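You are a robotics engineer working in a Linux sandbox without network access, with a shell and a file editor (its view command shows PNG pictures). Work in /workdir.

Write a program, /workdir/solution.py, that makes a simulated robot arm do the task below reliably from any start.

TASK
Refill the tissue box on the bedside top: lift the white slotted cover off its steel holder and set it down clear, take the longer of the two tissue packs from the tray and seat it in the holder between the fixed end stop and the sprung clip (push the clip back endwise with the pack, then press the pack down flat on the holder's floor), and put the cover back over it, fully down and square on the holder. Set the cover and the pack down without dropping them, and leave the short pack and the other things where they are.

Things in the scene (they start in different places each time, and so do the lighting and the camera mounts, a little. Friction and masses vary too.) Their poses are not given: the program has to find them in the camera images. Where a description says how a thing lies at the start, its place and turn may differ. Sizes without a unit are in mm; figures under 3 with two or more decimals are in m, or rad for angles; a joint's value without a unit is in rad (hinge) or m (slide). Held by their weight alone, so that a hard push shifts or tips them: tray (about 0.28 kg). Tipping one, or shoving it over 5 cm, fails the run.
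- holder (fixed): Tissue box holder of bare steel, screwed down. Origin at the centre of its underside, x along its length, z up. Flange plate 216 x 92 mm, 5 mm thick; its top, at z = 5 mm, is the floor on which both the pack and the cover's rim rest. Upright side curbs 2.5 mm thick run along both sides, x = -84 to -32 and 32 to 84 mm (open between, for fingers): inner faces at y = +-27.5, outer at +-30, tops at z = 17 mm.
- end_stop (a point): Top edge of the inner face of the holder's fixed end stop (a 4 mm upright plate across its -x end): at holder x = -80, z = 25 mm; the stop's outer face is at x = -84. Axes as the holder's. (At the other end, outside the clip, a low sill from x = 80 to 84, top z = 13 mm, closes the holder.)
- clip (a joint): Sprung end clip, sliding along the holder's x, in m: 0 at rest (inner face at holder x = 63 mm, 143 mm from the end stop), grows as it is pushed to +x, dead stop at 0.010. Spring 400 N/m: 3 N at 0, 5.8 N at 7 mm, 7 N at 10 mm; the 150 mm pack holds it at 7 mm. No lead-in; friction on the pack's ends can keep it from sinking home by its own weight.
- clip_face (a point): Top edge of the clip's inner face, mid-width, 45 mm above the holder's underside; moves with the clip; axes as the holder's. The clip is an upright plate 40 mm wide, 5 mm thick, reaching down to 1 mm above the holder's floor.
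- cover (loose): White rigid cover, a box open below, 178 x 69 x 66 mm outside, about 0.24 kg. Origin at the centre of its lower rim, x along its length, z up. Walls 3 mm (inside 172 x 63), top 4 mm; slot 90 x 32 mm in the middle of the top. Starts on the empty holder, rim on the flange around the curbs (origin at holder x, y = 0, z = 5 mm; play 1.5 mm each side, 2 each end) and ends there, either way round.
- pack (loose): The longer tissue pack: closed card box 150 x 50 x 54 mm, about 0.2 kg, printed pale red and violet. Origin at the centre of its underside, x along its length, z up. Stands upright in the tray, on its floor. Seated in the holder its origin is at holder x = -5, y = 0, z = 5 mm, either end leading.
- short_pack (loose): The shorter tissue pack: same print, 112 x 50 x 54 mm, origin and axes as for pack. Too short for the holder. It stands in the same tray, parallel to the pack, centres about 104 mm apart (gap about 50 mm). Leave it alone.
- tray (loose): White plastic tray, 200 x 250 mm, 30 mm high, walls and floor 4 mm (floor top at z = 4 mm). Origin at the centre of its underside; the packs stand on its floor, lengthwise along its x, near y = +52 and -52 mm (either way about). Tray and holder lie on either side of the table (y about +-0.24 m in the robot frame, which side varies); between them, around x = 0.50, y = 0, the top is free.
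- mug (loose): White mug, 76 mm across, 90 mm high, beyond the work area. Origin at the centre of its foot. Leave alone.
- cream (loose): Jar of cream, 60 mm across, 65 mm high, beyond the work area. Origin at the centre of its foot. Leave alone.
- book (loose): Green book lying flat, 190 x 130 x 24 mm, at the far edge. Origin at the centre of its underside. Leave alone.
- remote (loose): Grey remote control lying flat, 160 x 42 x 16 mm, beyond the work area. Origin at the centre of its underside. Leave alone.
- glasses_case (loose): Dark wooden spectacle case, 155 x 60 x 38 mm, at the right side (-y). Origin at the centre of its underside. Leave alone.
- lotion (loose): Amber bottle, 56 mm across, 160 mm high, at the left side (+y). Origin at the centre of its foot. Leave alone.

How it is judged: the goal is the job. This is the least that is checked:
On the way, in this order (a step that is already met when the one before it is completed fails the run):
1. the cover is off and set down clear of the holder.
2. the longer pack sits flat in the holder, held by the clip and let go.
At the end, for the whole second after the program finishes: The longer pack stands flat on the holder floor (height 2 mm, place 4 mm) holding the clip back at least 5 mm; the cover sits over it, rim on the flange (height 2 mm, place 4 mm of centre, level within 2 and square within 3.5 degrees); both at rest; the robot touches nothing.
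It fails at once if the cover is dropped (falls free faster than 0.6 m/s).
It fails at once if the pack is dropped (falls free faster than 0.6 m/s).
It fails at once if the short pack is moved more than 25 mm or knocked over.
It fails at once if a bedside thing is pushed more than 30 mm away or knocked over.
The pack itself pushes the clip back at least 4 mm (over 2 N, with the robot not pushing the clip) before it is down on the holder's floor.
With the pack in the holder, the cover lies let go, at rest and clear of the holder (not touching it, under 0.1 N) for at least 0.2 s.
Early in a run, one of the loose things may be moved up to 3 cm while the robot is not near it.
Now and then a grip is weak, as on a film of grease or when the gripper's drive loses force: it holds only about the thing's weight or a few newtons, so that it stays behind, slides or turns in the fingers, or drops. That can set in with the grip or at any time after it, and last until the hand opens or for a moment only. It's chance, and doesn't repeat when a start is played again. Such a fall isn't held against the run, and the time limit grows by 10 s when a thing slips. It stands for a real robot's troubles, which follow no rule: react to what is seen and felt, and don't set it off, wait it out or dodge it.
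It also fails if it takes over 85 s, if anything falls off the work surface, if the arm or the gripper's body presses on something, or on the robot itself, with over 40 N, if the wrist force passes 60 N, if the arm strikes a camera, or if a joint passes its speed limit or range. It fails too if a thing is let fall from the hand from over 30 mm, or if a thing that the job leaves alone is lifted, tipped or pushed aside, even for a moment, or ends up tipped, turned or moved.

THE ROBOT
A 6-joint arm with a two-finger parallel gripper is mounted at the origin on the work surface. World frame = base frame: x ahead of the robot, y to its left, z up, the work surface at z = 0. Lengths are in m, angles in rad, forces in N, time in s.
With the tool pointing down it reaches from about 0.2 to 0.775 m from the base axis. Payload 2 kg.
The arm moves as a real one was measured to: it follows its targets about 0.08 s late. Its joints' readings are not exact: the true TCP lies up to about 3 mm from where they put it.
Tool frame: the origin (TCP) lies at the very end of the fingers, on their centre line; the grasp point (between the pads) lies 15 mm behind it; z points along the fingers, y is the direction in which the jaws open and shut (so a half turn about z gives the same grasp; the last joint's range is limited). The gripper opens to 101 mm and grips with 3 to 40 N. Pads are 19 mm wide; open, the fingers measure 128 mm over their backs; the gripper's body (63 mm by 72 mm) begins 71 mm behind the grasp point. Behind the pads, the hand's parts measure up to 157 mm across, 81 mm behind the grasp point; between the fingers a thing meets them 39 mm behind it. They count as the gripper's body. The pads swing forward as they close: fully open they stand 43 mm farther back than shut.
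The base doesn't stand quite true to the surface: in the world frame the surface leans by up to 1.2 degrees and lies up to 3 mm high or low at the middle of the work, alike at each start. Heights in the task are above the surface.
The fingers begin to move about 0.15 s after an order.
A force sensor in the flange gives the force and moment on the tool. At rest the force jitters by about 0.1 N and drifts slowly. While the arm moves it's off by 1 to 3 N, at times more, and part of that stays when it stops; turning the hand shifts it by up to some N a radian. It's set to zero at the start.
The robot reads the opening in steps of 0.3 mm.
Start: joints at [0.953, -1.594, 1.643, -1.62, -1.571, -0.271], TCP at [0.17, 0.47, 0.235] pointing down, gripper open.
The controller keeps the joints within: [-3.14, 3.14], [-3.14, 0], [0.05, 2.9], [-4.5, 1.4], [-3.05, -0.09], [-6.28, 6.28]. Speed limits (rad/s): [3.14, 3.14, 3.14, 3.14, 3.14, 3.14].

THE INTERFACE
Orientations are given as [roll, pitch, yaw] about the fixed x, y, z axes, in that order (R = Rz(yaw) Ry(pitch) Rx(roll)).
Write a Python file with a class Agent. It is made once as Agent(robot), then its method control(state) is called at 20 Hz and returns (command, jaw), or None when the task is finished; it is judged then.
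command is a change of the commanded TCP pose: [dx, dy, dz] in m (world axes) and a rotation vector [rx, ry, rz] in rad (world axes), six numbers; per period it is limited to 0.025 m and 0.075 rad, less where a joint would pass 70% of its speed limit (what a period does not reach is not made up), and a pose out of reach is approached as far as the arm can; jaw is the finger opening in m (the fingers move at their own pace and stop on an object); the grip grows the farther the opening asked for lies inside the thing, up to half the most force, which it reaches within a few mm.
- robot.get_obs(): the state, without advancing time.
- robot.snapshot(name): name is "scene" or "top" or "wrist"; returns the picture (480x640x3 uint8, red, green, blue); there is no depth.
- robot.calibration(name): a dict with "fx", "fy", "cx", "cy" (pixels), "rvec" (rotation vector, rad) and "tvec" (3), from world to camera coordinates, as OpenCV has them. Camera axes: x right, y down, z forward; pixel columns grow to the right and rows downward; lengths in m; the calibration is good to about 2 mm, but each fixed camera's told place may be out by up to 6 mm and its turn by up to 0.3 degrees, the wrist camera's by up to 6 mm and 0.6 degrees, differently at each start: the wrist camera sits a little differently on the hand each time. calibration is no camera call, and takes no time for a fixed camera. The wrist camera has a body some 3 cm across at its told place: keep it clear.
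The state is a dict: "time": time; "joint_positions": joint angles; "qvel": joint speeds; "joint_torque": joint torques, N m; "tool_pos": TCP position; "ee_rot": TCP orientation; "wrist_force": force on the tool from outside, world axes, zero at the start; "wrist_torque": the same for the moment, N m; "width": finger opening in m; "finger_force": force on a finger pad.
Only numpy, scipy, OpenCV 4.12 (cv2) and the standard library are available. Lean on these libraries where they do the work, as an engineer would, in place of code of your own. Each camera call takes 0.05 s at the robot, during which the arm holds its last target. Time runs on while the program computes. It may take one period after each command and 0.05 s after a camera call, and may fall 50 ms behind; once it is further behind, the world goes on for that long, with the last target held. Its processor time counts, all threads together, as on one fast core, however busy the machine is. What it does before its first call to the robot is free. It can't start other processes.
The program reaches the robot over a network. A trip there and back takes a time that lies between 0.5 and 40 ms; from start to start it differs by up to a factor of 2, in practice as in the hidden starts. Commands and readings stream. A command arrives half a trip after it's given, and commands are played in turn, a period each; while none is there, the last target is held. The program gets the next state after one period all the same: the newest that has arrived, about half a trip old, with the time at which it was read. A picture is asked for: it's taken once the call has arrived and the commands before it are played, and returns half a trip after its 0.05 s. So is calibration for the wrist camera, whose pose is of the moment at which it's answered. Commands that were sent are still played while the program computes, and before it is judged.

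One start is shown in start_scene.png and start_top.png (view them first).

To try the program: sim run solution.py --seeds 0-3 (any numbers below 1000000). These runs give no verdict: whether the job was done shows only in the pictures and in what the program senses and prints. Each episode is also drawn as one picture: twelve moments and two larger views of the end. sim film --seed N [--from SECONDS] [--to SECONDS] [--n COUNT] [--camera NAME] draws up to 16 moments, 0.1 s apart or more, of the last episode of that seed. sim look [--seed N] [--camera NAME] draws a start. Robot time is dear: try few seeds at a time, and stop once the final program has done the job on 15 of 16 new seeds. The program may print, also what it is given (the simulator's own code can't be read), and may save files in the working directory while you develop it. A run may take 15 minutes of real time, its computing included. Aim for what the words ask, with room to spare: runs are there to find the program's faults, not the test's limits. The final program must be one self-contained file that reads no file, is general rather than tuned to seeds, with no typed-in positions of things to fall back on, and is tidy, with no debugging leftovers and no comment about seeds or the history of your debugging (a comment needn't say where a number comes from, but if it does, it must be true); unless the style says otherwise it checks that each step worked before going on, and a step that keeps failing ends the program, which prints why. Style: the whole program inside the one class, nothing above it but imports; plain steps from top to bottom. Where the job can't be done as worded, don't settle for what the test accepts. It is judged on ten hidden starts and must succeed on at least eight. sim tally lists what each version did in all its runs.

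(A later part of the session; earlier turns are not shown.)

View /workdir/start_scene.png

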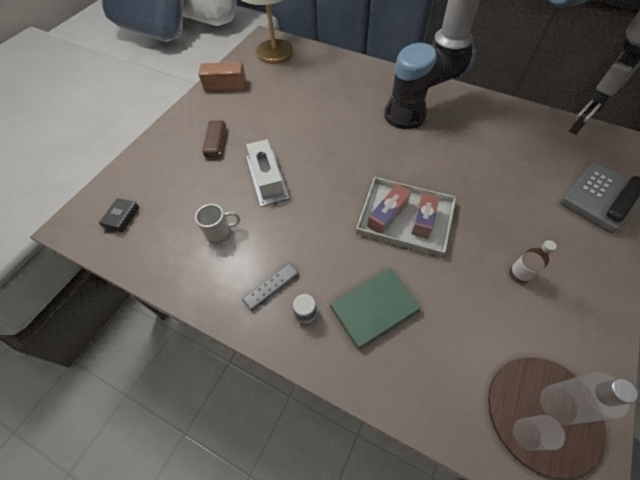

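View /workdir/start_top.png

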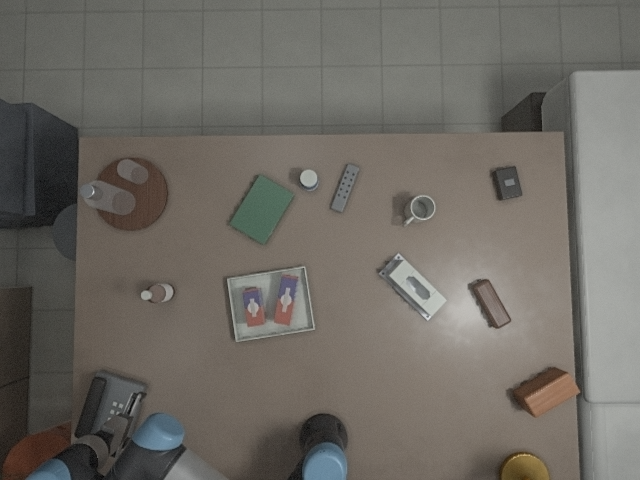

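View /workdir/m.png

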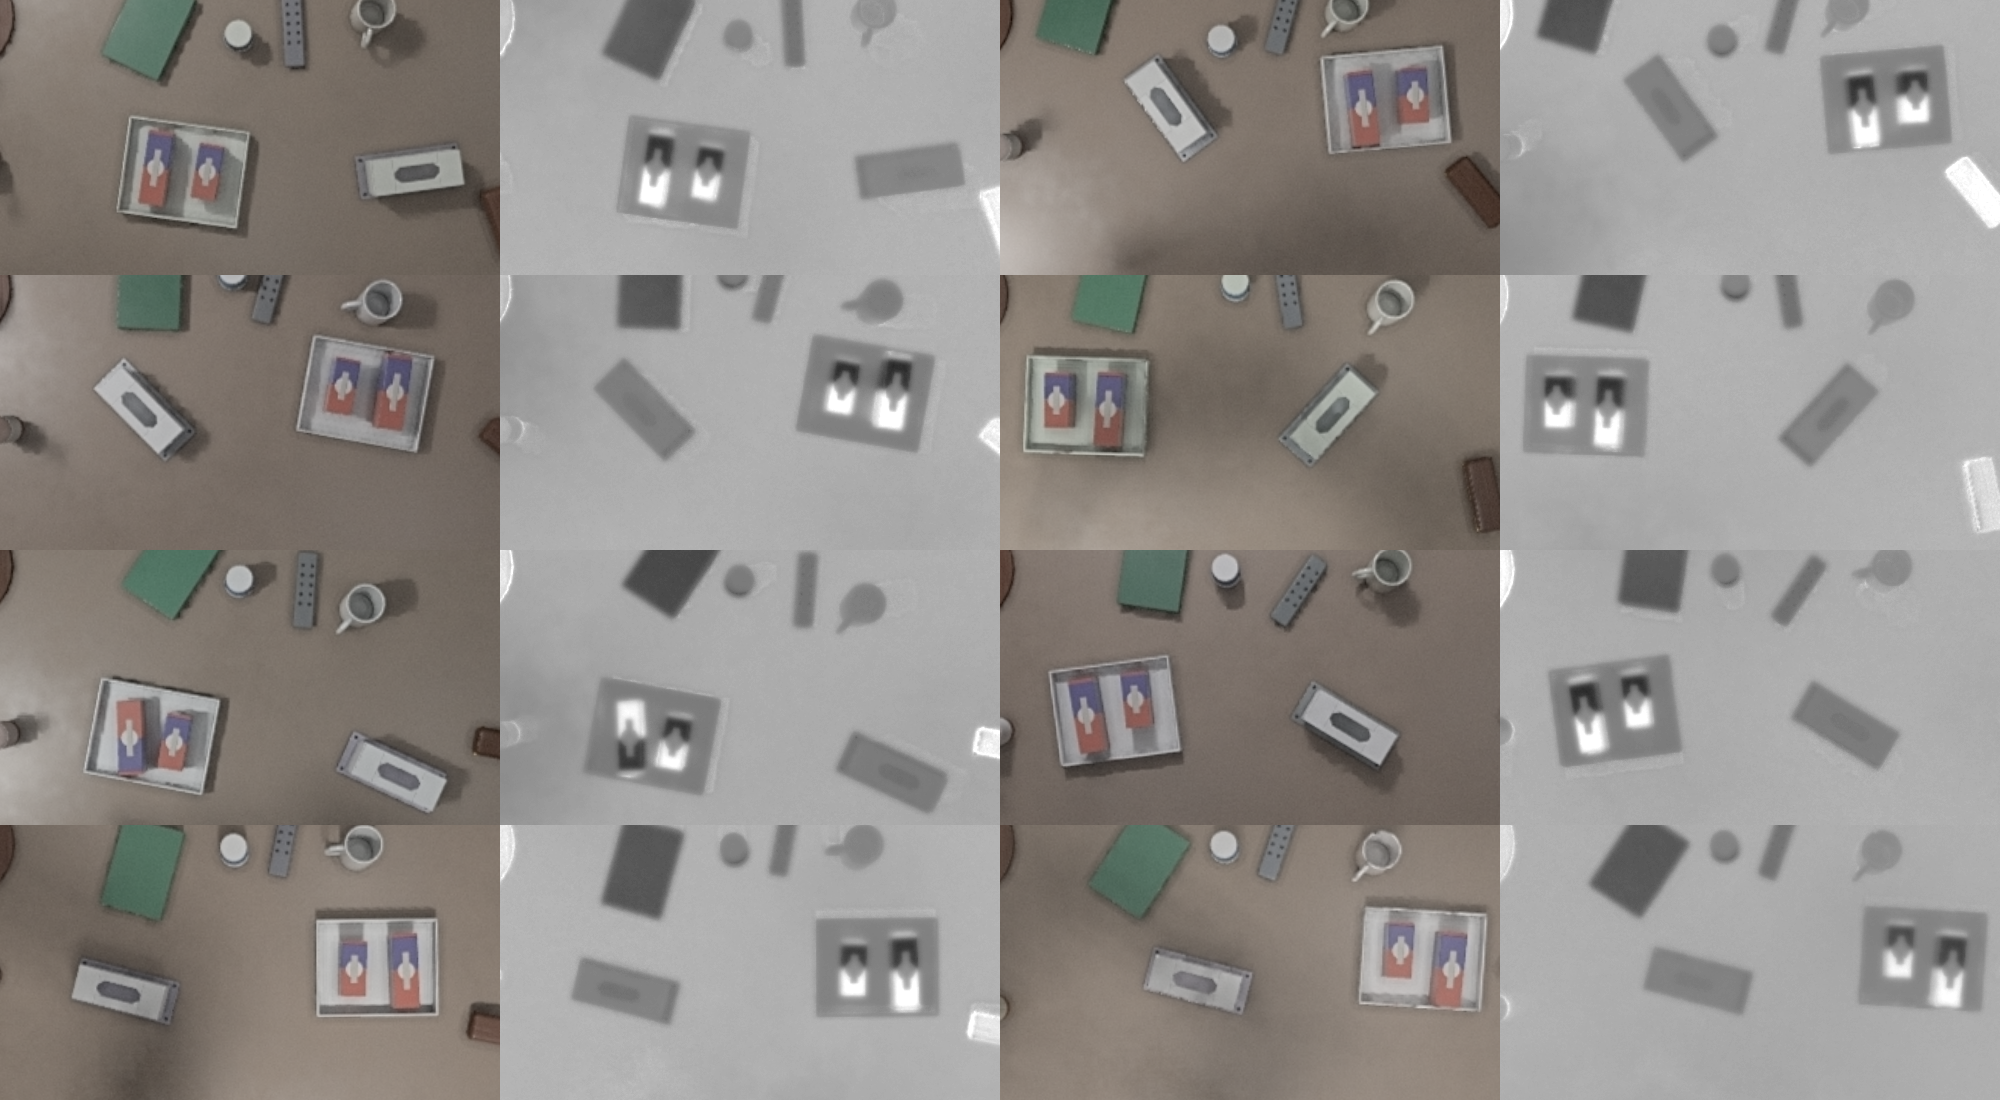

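```bash
cd /workdir; cat > p1.py <<'E'
import numpy as np, cv2, pickle, time, os
from scipy.spatial.transform import Rotation as Ro
class Agent:
    def __init__(s, robot):
        s.r=robot; s.g=s.run(); s.jaw=.101; s.views=[]; s.log=[]
    def control(s, st):
        s.st=st; s.log.append((st,getattr(s,'p',None)))
        c=next(s.g,None)
        return None if c is None else (c,s.jaw)
    def move(s,p,yaw,v=.35):
        R=Ro.from_euler('xyz',[np.pi,0,yaw]); dp=np.array(p)-s.p; dr=(R*s.R.inv()).as_rotvec()
        d=np.linalg.norm(dp)
        n=int(max(1.5*d/v,1.5*np.linalg.norm(dr)/1.4,np.sqrt(6*d/1.5))*20)+1
        u=np.linspace(0,1,n+1);u=np.diff(3*u*u-2*u**3)
        for k in u:
            s.p=s.p+dp*k
            yield np.r_[dp*k,dr*k]
        s.R=R
    def wait(s,t):
        for i in range(int(t*20)): yield np.zeros(6)
    def snap(s,tag):
        yield from s.wait(.3)
        im=s.r.snapshot('wrist'); s.views.append((tag,im,s.r.calibration('wrist'),s.r.get_obs()))
    def run(s):
        s.p=s.st['tool_pos'].copy(); s.R=Ro.from_euler('xyz',s.st['ee_rot'])
        im=s.r.snapshot('top');c=s.r.calibration('top');R=Ro.from_rotvec(c['rvec']).as_matrix()
        X,Y=np.meshgrid(np.arange(.25,.8,.002),np.arange(-.5,.5,.002))
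        P=np.stack([X,Y,X*0+.04],-1)@R.T+c['tvec']
        w=cv2.remap(im,(P[...,0]/P[...,2]*c['fx']+c['cx']).astype('f4'),(P[...,1]/P[...,2]*c['fy']+c['cy']).astype('f4'),cv2.INTER_LINEAR)
        L=np.log(w.astype('f4')+8);b=L[...,0]-L[...,2]
        m=(b<np.median(b)-.09).astype('u1')
        for k in cv2.findContours(m,cv2.RETR_EXTERNAL,cv2.CHAIN_APPROX_NONE)[0]:
            (x,y),(a,bb),an=cv2.minAreaRect(k)
            if a<bb:a,bb,an=bb,a,an+90
            an=(an+90)%180-90
            q=(.25+x*.002,-.5+y*.002,np.radians(an))
            if 95<a<125 and 35<bb<55: cov=q
            if 110<a and 85<bb: tray=q
        print(cov,tray)
        for dy,z,off in ((0,.14,0),(0,.08,0),(np.pi/2,.12,0),(np.pi,.12,-.05)):
            yw=cov[2]+dy
            if z==.14: yield from s.move([cov[0],cov[1],.22],yw); yield from s.snap('cover')
            yield from s.move([cov[0]+off*np.cos(yw),cov[1]+off*np.sin(yw),z],yw); yield from s.snap('cover')
        yield from s.move([cov[0],cov[1],.15],cov[2]+np.pi/2)
        yw=(tray[2])%np.pi-np.pi/2
        yield from s.move([tray[0]-.04,tray[1],.15],yw); yield from s.snap('tray')
        yield from s.move([tray[0]-.04,tray[1],.10],yw); yield from s.snap('tray')
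        for j in (.069,.05,0):
            s.jaw=j; yield from s.wait(.7); yield from s.snap('jaw')
        pickle.dump(dict(cov=cov,tray=tray,views=s.views,log=s.log,top=(im,c)),open(f'd/p1_{time.time_ns()}.pk','wb'))
E
sim run p1.py --seeds 5-6; cat > a2.py <<'E'
import pickle,glob,numpy as np,cv2
for k,f in enumerate(sorted(glob.glob('d/p1*'))):
    d=pickle.load(open(f,'rb'));ims=[v[1][...,::-1] for v in d['views']]
    cv2.imwrite(f'm{k}.png',np.vstack([np.hstack(ims[i:i+3]) for i in (0,3,7)]))
E
python3 a2.py
```

View /workdir/m0.png

View /workdir/m1.png

```text
seed 5: ran (20.17 s)
  peaks (forces smoothed over 0.04 s; joint_speed as a share of its limit): {'wrist_N': 1.04, 'joint_speed': 0.64}
  printed:
    (0.35181689453125, -0.2916416625976562, np.float64(1.1334584041687004)) (0.4264351043701172, 0.20172851562500005, np.float64(1.3838169850829238))
seed 6: ran (19.07 s)
  peaks (forces smoothed over 0.04 s; joint_speed as a share of its limit): {'wrist_N': 1.06, 'joint_speed': 0.44}
  printed:
    (0.4881813201904297, 0.10629882812500002, np.float64(1.31146449090376)) (0.53348046875, -0.35315185546875, np.float64(1.5096481507958597))
seed 5 drawn, picture: /workdir/pics/film_10_5.png
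seed 6 drawn, picture: /workdir/pics/film_10_6.png
2 run
```

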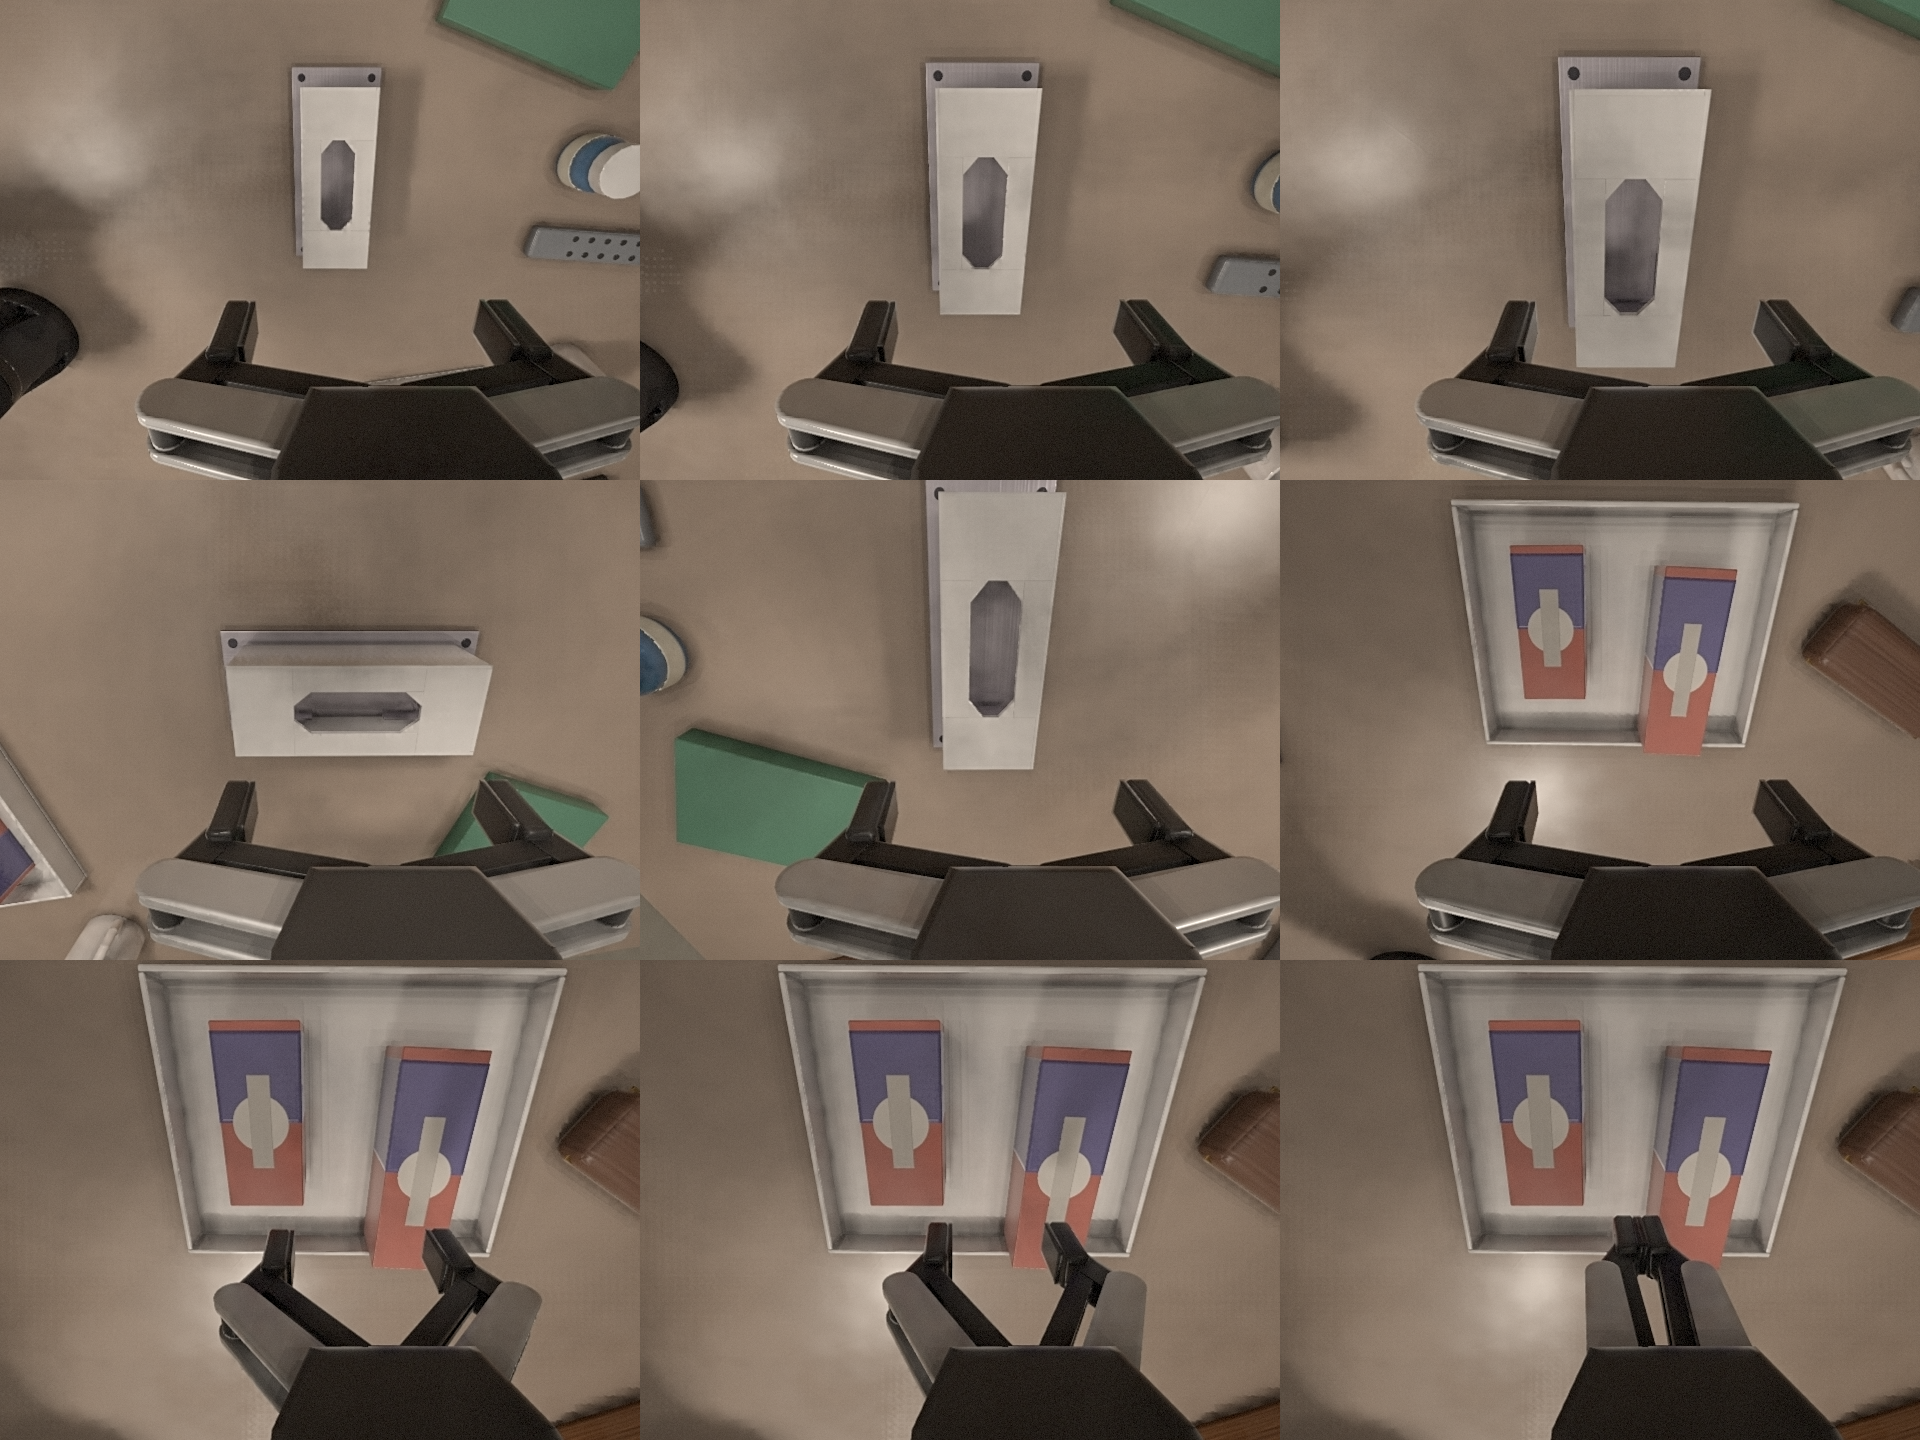

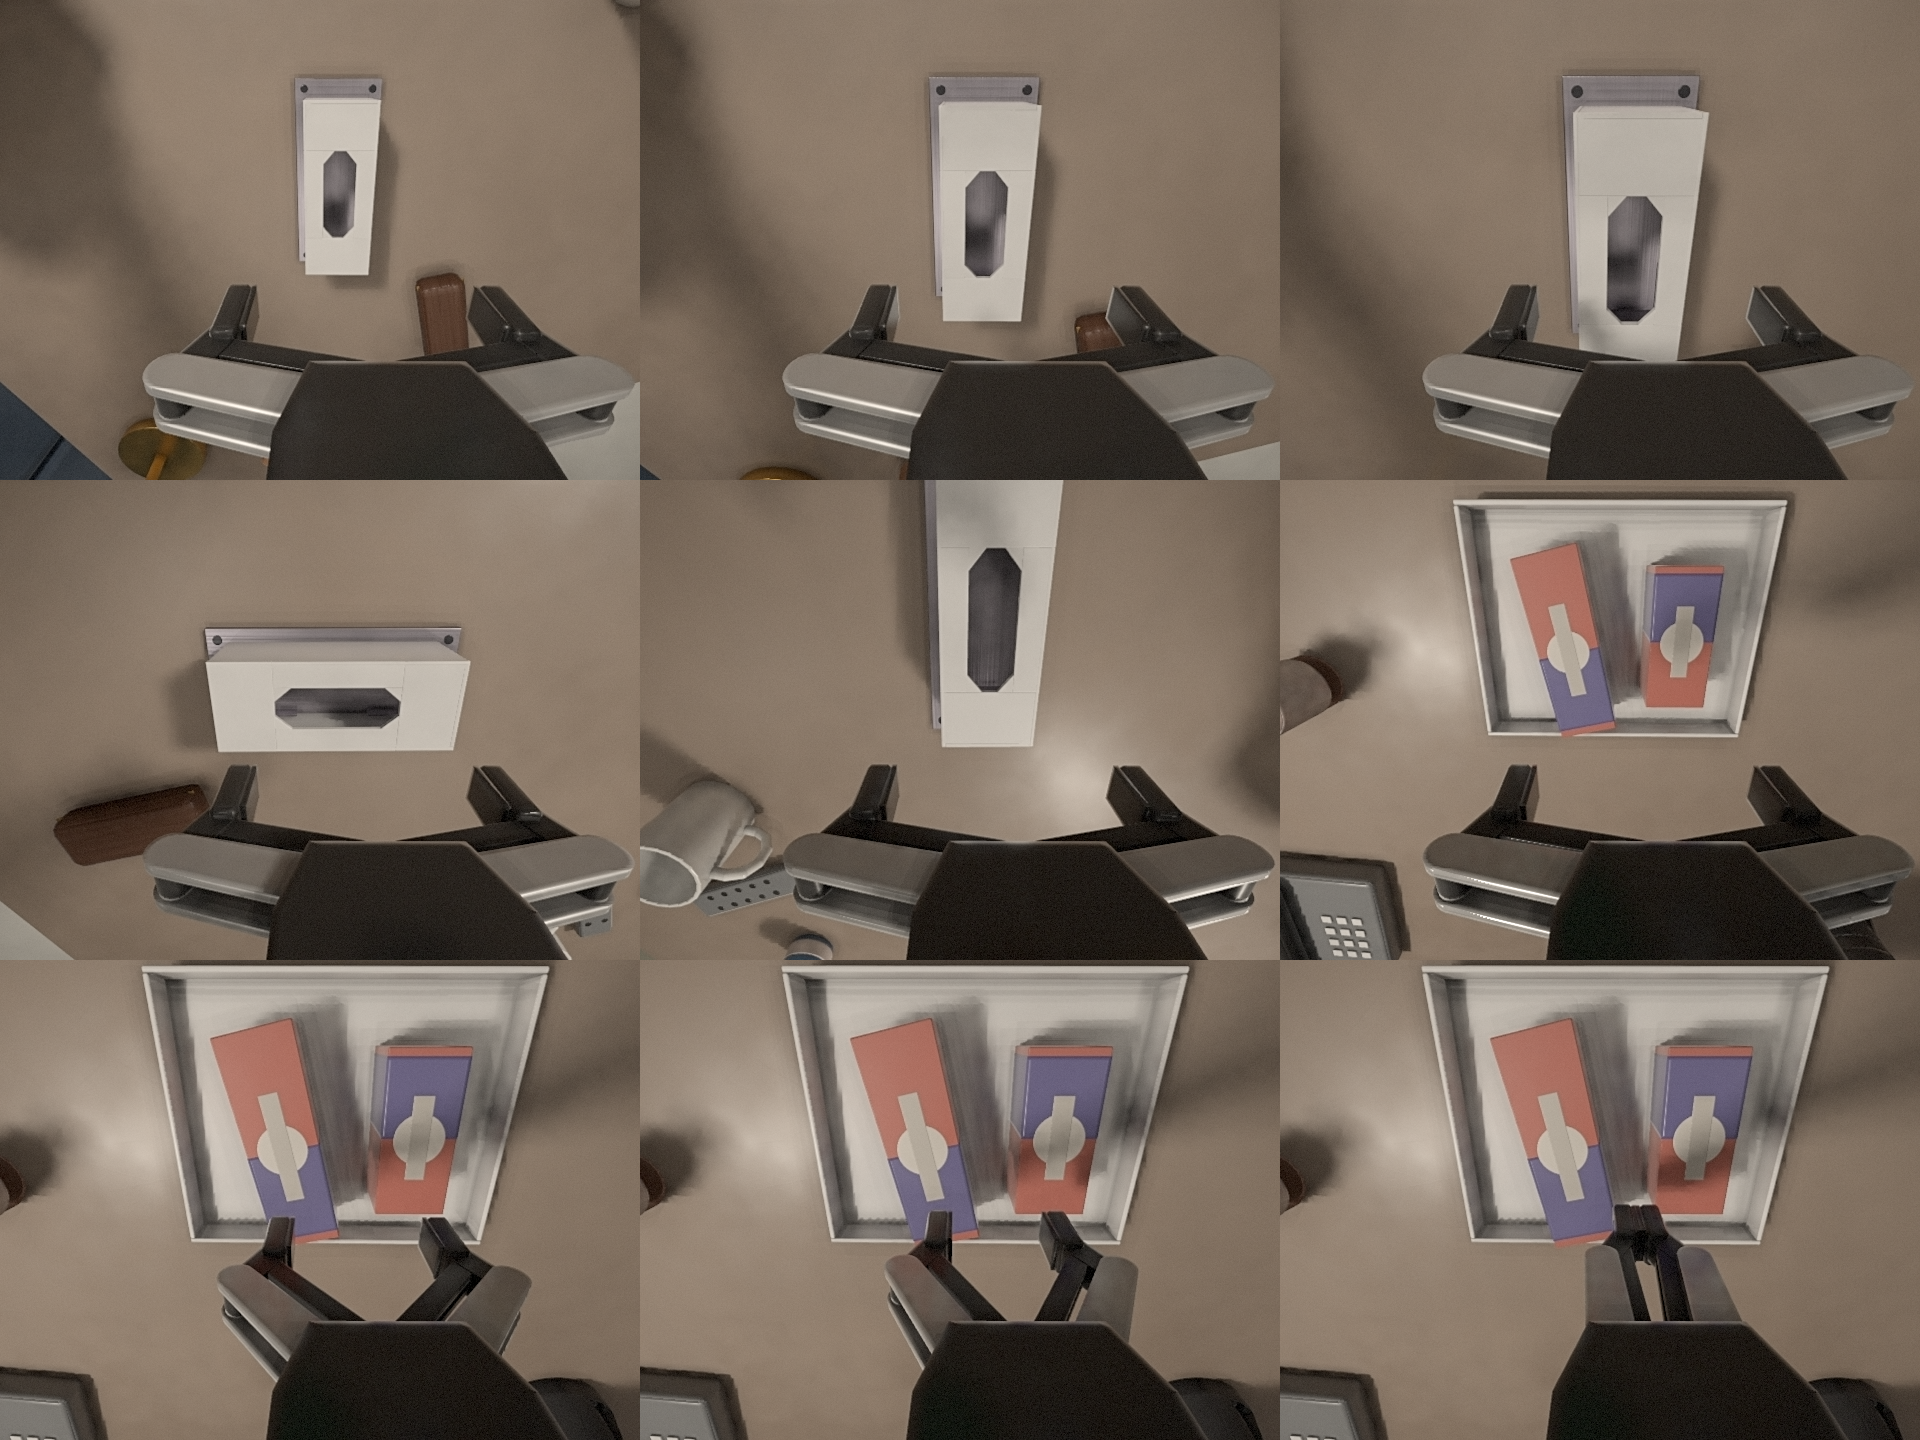

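```bash
cd /workdir; cat > vis.py <<'E'
import cv2
import numpy as np
from scipy.optimize import least_squares
from scipy.spatial.transform import Rotation
from types import SimpleNamespace


class V:
    SIZE = {"cover": (0.178, 0.069, 0.066), "pack": (0.150, 0.050, 0.054), "holder": (0.216, 0.092, 0.005)}
    SLOT = np.array([(45, 5), (45, -5), (33, -16), (-33, -16), (-45, -5), (-45, 5), (-33, 16), (33, 16)]) / 1000

    def __init__(self):
        self.edges = {n: self.prism(self.rectangle(l, w), 0, h) for n, (l, w, h) in self.SIZE.items()}
        self.edges["cover"] = np.vstack([self.edges["cover"], self.prism(self.SLOT, 0.062, 0.066)])

    @staticmethod
    def pose(x=0.0, y=0.0, z=0.0, roll=0.0, pitch=0.0, yaw=0.0):
        T = np.eye(4)
        T[:3, :3] = Rotation.from_euler("xyz", [roll, pitch, yaw]).as_matrix()
        T[:3, 3] = x, y, z
        return T

    @staticmethod
    def numbers(T):
        return np.r_[T[:3, 3], Rotation.from_matrix(T[:3, :3]).as_euler("xyz")]

    @staticmethod
    def rectangle(length, width):
        return np.array([(1, 1), (-1, 1), (-1, -1), (1, -1)]) * (length / 2, width / 2)

    @staticmethod
    def prism(outline, low, high):
        rows = []
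        up = np.array([0.0, 0.0, 1.0])
        corners = np.c_[outline, np.zeros(len(outline))]
        for before, a, b in zip(np.roll(corners, 1, 0), corners, np.roll(corners, -1, 0)):
            side, last = np.cross(b - a, up), np.cross(a - before, up)
            side, last = side / np.linalg.norm(side), last / np.linalg.norm(last)
            for p, q, face in ((a + high * up, b + high * up, up), (a + low * up, b + low * up, -up),
                               (a + low * up, a + high * up, last)):
                length = np.linalg.norm(q - p)
                for s in np.linspace(0, 1, int(length / 0.003) + 1)[1:-1]:
                    rows.append([p + s * (q - p), (q - p) / length, side, face])
        return np.array(rows)

    @staticmethod
    def project(K, T, points):
        p = (points @ T[:3, :3].T + T[:3, 3]) @ K.T
        return p[:, :2] / p[:, 2:]

    def make_view(self, image, cal, tool=None, width=0.1):
        K = np.array([[cal["fx"], 0, cal["cx"]], [0, cal["fy"], cal["cy"]], [0, 0, 1]])
        T = np.eye(4); T[:3, :3] = Rotation.from_rotvec(cal["rvec"]).as_matrix(); T[:3, 3] = cal["tvec"]
        rgb = image.astype(np.float32)
        r, g, b = cv2.split(cv2.log(rgb + 10))
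        view = SimpleNamespace(K=K, told=T, tool=tool, rgb=rgb, hidden=np.zeros(r.shape, np.uint8))
        view.white = cv2.min(g, b) - cv2.absdiff(r, b)
        view.hue = cv2.merge([r - g, b - g])
        view.colour = cv2.max(r, b) - g + 0.5 * cv2.max(b - r, 0)
        view.cool = b - r
        if tool is not None:
            if not hasattr(self, "mount"):
                self.mount = self.told_mount = np.linalg.inv(T @ tool)
            tip = -self.setback(width)
            boxes = [((-0.037, 0.037), (-0.042, 0.042), (-0.14, -0.08)),
                     ((-0.02, 0.02), (-width / 2 - 0.035, width / 2 + 0.035), (-0.14, tip - 0.024))]
            boxes += [((-0.015, 0.015), (s * (width / 2 - 0.005), s * (width / 2 + 0.02)), (-0.1, tip + 0.005)) for s in (-1, 1)]
            for box in boxes:
                px = self.project(K, np.linalg.inv(self.mount), np.stack(np.meshgrid(*box), -1).reshape(-1, 3))
                cv2.fillConvexPoly(view.hidden, cv2.convexHull(px.astype(np.int32)), 1)
        return view

    @staticmethod
    def setback(width):
        return 0.055 - np.sqrt(0.055 ** 2 - (min(width, 0.101) / 2 + 0.0032) ** 2)

    def camera(self, view, mount=None):
        return view.told if view.tool is None else np.linalg.inv(view.tool @ (self.mount if mount is None else mount))

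    def template(self, name, step):
        length, width, _ = self.SIZE[name]
        nx, ny = int((length / 2 + 0.018) / step), int((width / 2 + 0.018) / step)
        x, y = np.meshgrid(np.arange(-nx, nx + 1) * step, np.arange(-ny, ny + 1) * step)
        def inside(d): return np.clip(0.5 - d / step, 0, 1)
        top = inside(np.maximum(abs(x) - length / 2, abs(y) - width / 2))
        if name == "cover":
            return np.float32(top - inside(np.hypot(np.maximum(abs(x) - 0.029, 0), y) - 0.016))
        top *= 1 - inside(np.minimum(np.hypot(x, y) - 0.018, np.maximum(abs(x) - 0.04, abs(y) - 0.006)))
        violet = inside(abs(x - 0.034) - 0.034)[..., None]
        return np.float32(top[..., None] * (violet * (0.05, 0.38) + (1 - violet) * (0.5, 0.0)))

    def match(self, name, view, guesses, radius, step):
        template = self.template(name, step)
        half = np.array(template.shape[1::-1]) // 2
        n = int(radius / step)
        image = view.white if name == "cover" else view.hue
        image = cv2.GaussianBlur(image, (0, 0), 0.7 if view.tool is None else 1.5)
        x0, y0 = -(half + n) * step
        grid = np.array([[step, 0, x0], [0, step, y0], [0, 0, self.SIZE[name][2]], [0, 0, 1]])
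        P = view.K @ self.camera(view)[:3]
        best = (-1.0, None)
        for guess in guesses:
            flat = cv2.warpPerspective(image, P @ guess @ grid, tuple(2 * (half + n) + 1),
                                       flags=cv2.INTER_LINEAR | cv2.WARP_INVERSE_MAP, borderMode=cv2.BORDER_REPLICATE)
            _, score, _, (i, j) = cv2.minMaxLoc(cv2.matchTemplate(flat, template, cv2.TM_CCOEFF_NORMED))
            if score > best[0]:
                best = (score, guess @ self.pose((i - n) * step, (j - n) * step))
        return best

    def outline(self, edges, view, T):
        eye = np.linalg.inv(T)[:3, 3]
        facing = np.einsum("nfk,nk->nf", edges[:, 2:], eye - edges[:, 0]) > 0
        point, along, a, b = edges[facing[:, 0] != facing[:, 1]].transpose(1, 0, 2)
        px = self.project(view.K, T, point)
        normal = (self.project(view.K, T, point + 1e-3 * along) - px)[:, ::-1] * (1, -1)
        out = self.project(view.K, T, point + 1e-3 * (a + b)) - px
        normal *= (np.sign((normal * out).sum(1)) / np.linalg.norm(normal, axis=1))[:, None]
        return point, px, normal

    def find_edges(self, name, view, T, reach):
        point, px, normal = self.outline(self.edges[name], view, T)
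        offsets = np.arange(-reach - 1, reach + 1.01, 0.25)
        lines = np.float32(px[:, None] + offsets[:, None] * normal[:, None])
        seen = ~cv2.remap(view.hidden, lines, None, cv2.INTER_NEAREST, borderValue=1).any(1)
        if reach > 3:
            f = cv2.remap({"cover": view.white, "pack": view.colour, "holder": 2*view.cool}[name], lines, None, cv2.INTER_LINEAR)
            g = f[:, :-8] - f[:, 8:]
        else:
            f = cv2.remap(view.rgb, lines, None, cv2.INTER_CUBIC)
            g = np.linalg.norm(f[:, :-8] - f[:, 8:], axis=2) / 250
        g = cv2.GaussianBlur(g, (7, 1), 0)
        k = (g * (1 - 0.3 * (offsets[4:-4] / reach) ** 2 * (reach > 3))).argmax(1)
        found = seen & (g.max(1) > 0.04) & (k > 0) & (k < g.shape[1] - 1)
        target = px + offsets[4 + k, None] * normal
        return point[found], target[found], normal[found], seen.sum()

    def fit(self, name, views, guess, spread, calibrate=False, reaches=(12, 8, 4, 2, 2)):
        spread = np.r_[spread, [0.004] * 3 + [0.007] * 3] if calibrate else np.array(spread)
        def unpack(u):
            u = u * spread
            mount = self.told_mount @ self.pose(*u[6:]) if calibrate else self.mount
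            thing = guess @ self.pose(*u[:6])
            return thing, mount, [self.camera(v, mount) @ thing for v in views]
        def misses(u):
            return np.concatenate([((self.project(v.K, T, p) - t) * n).sum(1) for v, T, (p, t, n, _) in zip(views, unpack(u)[2], found)])
        u = np.zeros(len(spread))
        for i, reach in enumerate(reaches):
            Ts = [v.seen for v in views] if calibrate and i == 0 else unpack(u)[2]
            found = [self.find_edges(name, v, T, reach) for v, T in zip(views, Ts)]
            weight = 1 / reach
            for _ in range(3):
                u = least_squares(lambda w: np.r_[weight * misses(w), w], u, method="lm", max_nfev=2 * len(u) + 3).x
                weight = 1 / reach / np.hypot(1, misses(u) / (0.2 * reach))
        thing, self.mount, Ts = unpack(u)
        for v, T in zip(views, Ts): v.seen = T
        self.dbg = (found, misses(u), u * spread)
        return thing, (abs(misses(u)) < 1).sum() / max(sum(f[3] for f in found), 1)
E
cat > a3.py <<'E'
import pickle,glob,time
from vis import *
cv2.setNumThreads(1)
np.set_printoptions(precision=2,suppress=True,linewidth=150)
U=np.r_[[1000]*3,[57.3]*3]
for f in sorted(glob.glob('d/start*')):
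    d=pickle.load(open(f,'rb'));s=V();v=s.make_view(*d['top'])
    for n,k in(('cover',18),('pack',36)):
        t=time.time();sc,T=s.match(n,v,[s.pose(.5,0,.005,yaw=np.radians(10*i)) for i in range(k)],.45,.005)
        print(n,round(sc,2),s.numbers(T)*U,round(time.time()-t,2),end=' ')
    print()
def draw(s,n,v):
    im=cv2.resize(v.rgb.astype('u1')[...,::-1],None,fx=2,fy=2,interpolation=cv2.INTER_CUBIC)
    im[cv2.resize(v.hidden,None,fx=2,fy=2)>0,0]=150
    p,t,nn,_=s.find_edges(n,v,v.seen,2);px=s.project(v.K,v.seen,p)
    for a,b in zip(px,t):
        cv2.line(im,tuple((a*2+.5).round().astype(int)),tuple((a*2+.5+(b-a)*20).round().astype(int)),(0,255,0))
    return im[:800,300:1000]
ims=[]
for f in sorted(glob.glob('d/p1*')):
    d=pickle.load(open(f,'rb'));s=V();top=s.make_view(*d['top'])
    vs=[s.make_view(im,c,s.pose(*st['tool_pos'],*st['ee_rot']),st['width']) for _,im,c,st in d['views']]
    for n,k,vv in(('cover',18,vs[:5]),('pack',36,vs[5:7])):
        sc,T0=s.match(n,top,[s.pose(.5,0,.005,yaw=np.radians(10*i)) for i in range(k)],.45,.005)
        print(n,s.numbers(T0)*U)
        for v in vv:
            t=time.time()
            sc,T=s.match(n,v,[T0@s.pose(yaw=a) for a in np.radians(np.arange(-12,13,3))],.05,.002)
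            T,q=s.fit(n,[v],T,[.01]*3+[.03]*3)
            print(round(sc,2),round(q,2),s.numbers(T)*U,s.dbg[1].std(),time.time()-t, s.numbers(np.linalg.inv(v.told@v.tool))*U)
        if n=='cover':
            for sub in ([0,2,3],[0,2,4],[0,1,2,3,4]):
                t=time.time();T,q=s.fit(n,[vv[i] for i in sub],T,[.01]*3+[.03]*3,True,(2,2))
                print(sub,q,s.numbers(T)*U,s.dbg[1].std(),s.dbg[2][6:]*U,time.time()-t)
            for v in vv:
                T1,q=s.fit(n,[v],T,[.01]*3+[.03]*3);print('  ',q,s.numbers(np.linalg.inv(T)@T1)*U)
            ims+=[draw(s,n,vv[i]) for i in(2,3)]
            for v,w in zip(vs[6:],(.101,.069,.05,0)): print(s.project(v.K,np.linalg.inv(s.mount),np.array([[.0095,-w/2,-s.setback(w)],[.0095,w/2,-s.setback(w)]])).ravel())
        else: ims.append(draw(s,n,vv[1]))
cv2.imwrite('m.png',np.vstack([np.hstack(ims[:3]),np.hstack(ims[3:])]))
E
OMP_NUM_THREADS=1 python3 a3.py
```

View /workdir/m.png

```text
cover 0.81 [ 457.09 -332.5     5.      0.      0.    100.01] 0.02 pack 0.92 [462.32 189.42   5.     0.     0.   -10.  ] 0.12 
cover 0.86 [585.85 169.94   5.     0.     0.    40.  ] 0.01 pack 0.89 [ 585.99 -228.54    5.      0.      0.     10.  ] 0.11 
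cover 0.86 [533.81 224.18   5.     0.     0.    40.  ] 0.01 pack 0.86 [ 565.5  -290.79    5.      0.      0.    -10.  ] 0.12 
cover 0.87 [ 521.22 -161.4     5.      0.      0.    140.01] 0.01 pack 0.89 [535. 285.   5.   0.   0.   0.] 0.11 
cover 0.82 [ 347.99 -293.29    5.      0.      0.     60.  ] 0.01 pack 0.89 [425.   240.     5.     0.     0.   180.01] 0.11 
cover 0.89 [ 447.63 -200.71    5.      0.      0.     60.  ] 0.01 pack 0.9 [472.24 330.2    5.     0.     0.    10.  ] 0.11 
cover 0.88 [464.63 260.09   5.     0.     0.    80.01] 0.01 pack 0.89 [ 510. -315.    5.    0.    0.    0.] 0.11 
cover 0.83 [483.76 109.48   5.     0.     0.    80.01] 0.01 pack 0.86 [ 510.19 -402.89    5.      0.      0.    -10.  ] 0.12 
cover [483.76 109.48   5.     0.     0.    80.01]
0.86 1.0 [489.87 112.19  11.7   -0.05   0.39  75.07] 0.15097694449722704 0.043540239334106445 [  98.7   -20.75 -173.79  -25.2     0.07   90.  ]
0.85 0.98 [490.23 112.18  11.42  -0.13   0.6   75.07] 0.1992703613880452 0.040868282318115234 [  98.71  -20.75 -173.79  -25.2     0.07   90.  ]
0.77 0.97 [490.68 112.11  10.89  -0.28   0.69  75.15] 0.3119768828467769 0.0415341854095459 [  98.71  -20.75 -173.79  -25.2     0.07   90.  ]
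0.87 0.93 [488.43 114.41  10.89  -0.65   0.4   75.17] 0.33576522855434565 0.038320064544677734 [  98.71  -20.75 -173.79  -25.2     0.07   90.  ]
0.82 0.96 [485.38 112.55  10.98  -0.02   0.25  75.  ] 0.3176189781989855 0.03707313537597656 [  98.7   -20.75 -173.79  -25.2     0.07   90.  ]
[0, 2, 3] 0.9636913767019667 [488.32 112.04  10.95  -0.5    0.54  75.02] 0.3065350510704855 [-2.88  1.25  0.58  0.17  0.13  0.12] 0.0380702018737793
[0, 2, 4] 0.9818780889621087 [488.08 112.18  11.06  -0.33   0.6   75.02] 0.2954756079467837 [-2.96  1.18  0.57  0.17  0.13  0.11] 0.040060997009277344
[0, 1, 2, 3, 4] 0.9674329501915708 [488.28 112.05  11.    -0.52   0.61  75.08] 0.3008023318192975 [-3.05  1.18  0.54  0.15  0.17  0.04] 0.05249810218811035
   1.0 [ 0.15  0.11  0.46  0.06 -0.16 -0.  ]
   0.9835164835164835 [-0.33  0.11  0.42  0.08  0.28 -0.02]
   0.7159090909090909 [ 0.08  3.34 10.98 -0.09  0.06  0.01]
   0.9291338582677166 [ 0.02 -0.04 -0.12 -0.02 -0.15  0.01]
   0.965 [ 0.13  0.13  0.14  0.13 -0.05 -0.01]
[256.87 293.26 474.34 292.87]
[294.61 263.72 422.28 263.54]
[312.29 257.47 401.59 257.35]
[355.43 251.21 355.43 251.21]
pack [ 510.19 -402.89    5.      0.      0.    -10.  ]
0.9 0.92 [ 511.18 -402.36   13.13    0.     -0.06   -6.23] 0.32775728784738817 0.044587135314941406 [  98.71  -20.75 -173.79  -25.2     0.07   90.  ]
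0.87 0.98 [ 511.05 -402.38   13.01    0.33   -0.     -6.19] 0.38169082508816016 0.041115760803222656 [  98.71  -20.75 -173.79  -25.2     0.07   90.  ]
cover [ 347.99 -293.29    5.      0.      0.     60.  ]
0.85 1.0 [ 352.98 -297.06    7.21   -0.68    0.26   65.1 ] 0.1997795873546848 0.037902116775512695 [  98.71  -20.75 -173.79  -25.2     0.07   90.  ]
0.86 0.98 [ 352.59 -296.92    7.21   -0.41    0.45   65.1 ] 0.2539719204041181 0.038922786712646484 [  98.71  -20.75 -173.79  -25.2     0.07   90.  ]
0.7 0.49 [ 351.85 -290.29   17.04   -0.23   -0.05   65.29] 0.8197788584560325 0.0389101505279541 [  98.71  -20.75 -173.79  -25.2     0.07   90.  ]
0.83 0.84 [ 345.85 -295.41    7.09   -0.37    0.43   65.04] 0.27740090805548184 0.04009866714477539 [  98.71  -20.75 -173.79  -25.2     0.07   90.  ]
0.78 0.97 [ 344.   -302.05    7.46   -0.31    0.69   65.01] 0.2899596787585959 0.03634834289550781 [  98.71  -20.75 -173.79  -25.2     0.07   90.  ]
[0, 2, 3] 0.9373219373219374 [ 348.47 -299.56    7.17   -0.44    0.54   65.01] 0.2654186023699518 [-1.93  3.7   1.69  0.   -0.14 -0.01] 0.04274940490722656
[0, 2, 4] 0.9889240506329114 [ 348.41 -299.55    7.29   -0.57    0.62   64.99] 0.27790939928520836 [-2.12  3.6   1.72 -0.02 -0.14 -0.02] 0.03769493103027344
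[0, 1, 2, 3, 4] 0.953405017921147 [ 348.46 -299.6     7.33   -0.52    0.61   65.15] 0.29081373697742147 [-2.36  3.6   1.7  -0.04 -0.06 -0.16] 0.051522016525268555
   1.0 [ 0.01 -0.34 -0.07 -0.3  -0.21  0.06]
   0.9772727272727273 [ 0.03 -0.07 -0.04 -0.03 -0.03  0.03]
   0.9942528735632183 [ 0.05  0.   -0.15  0.02  0.01  0.04]
   0.8560606060606061 [-0.21  0.1  -0.08  0.12  0.18 -0.09]
   0.9690721649484536 [-0.15 -0.21  0.28 -0.18  0.17 -0.02]
[256.15 287.03 475.38 287.57]
[294.45 258.18 423.03 258.5 ]
[312.29 252.12 402.22 252.34]
[355.78 246.13 355.78 246.13]
pack [425.   240.     5.     0.     0.   180.01]
0.92 0.68 [ 423.58  241.93   -0.23   -0.65   -0.11 -178.64] 0.6286990616241369 0.04230022430419922 [  98.71  -20.75 -173.79  -25.2     0.07   90.  ]
0.92 0.76 [ 423.63  242.45   -1.1    -0.79   -0.08 -178.76] 0.6181754324992785 0.04189872741699219 [  98.71  -20.75 -173.79  -25.2     0.07   90.  ]
```

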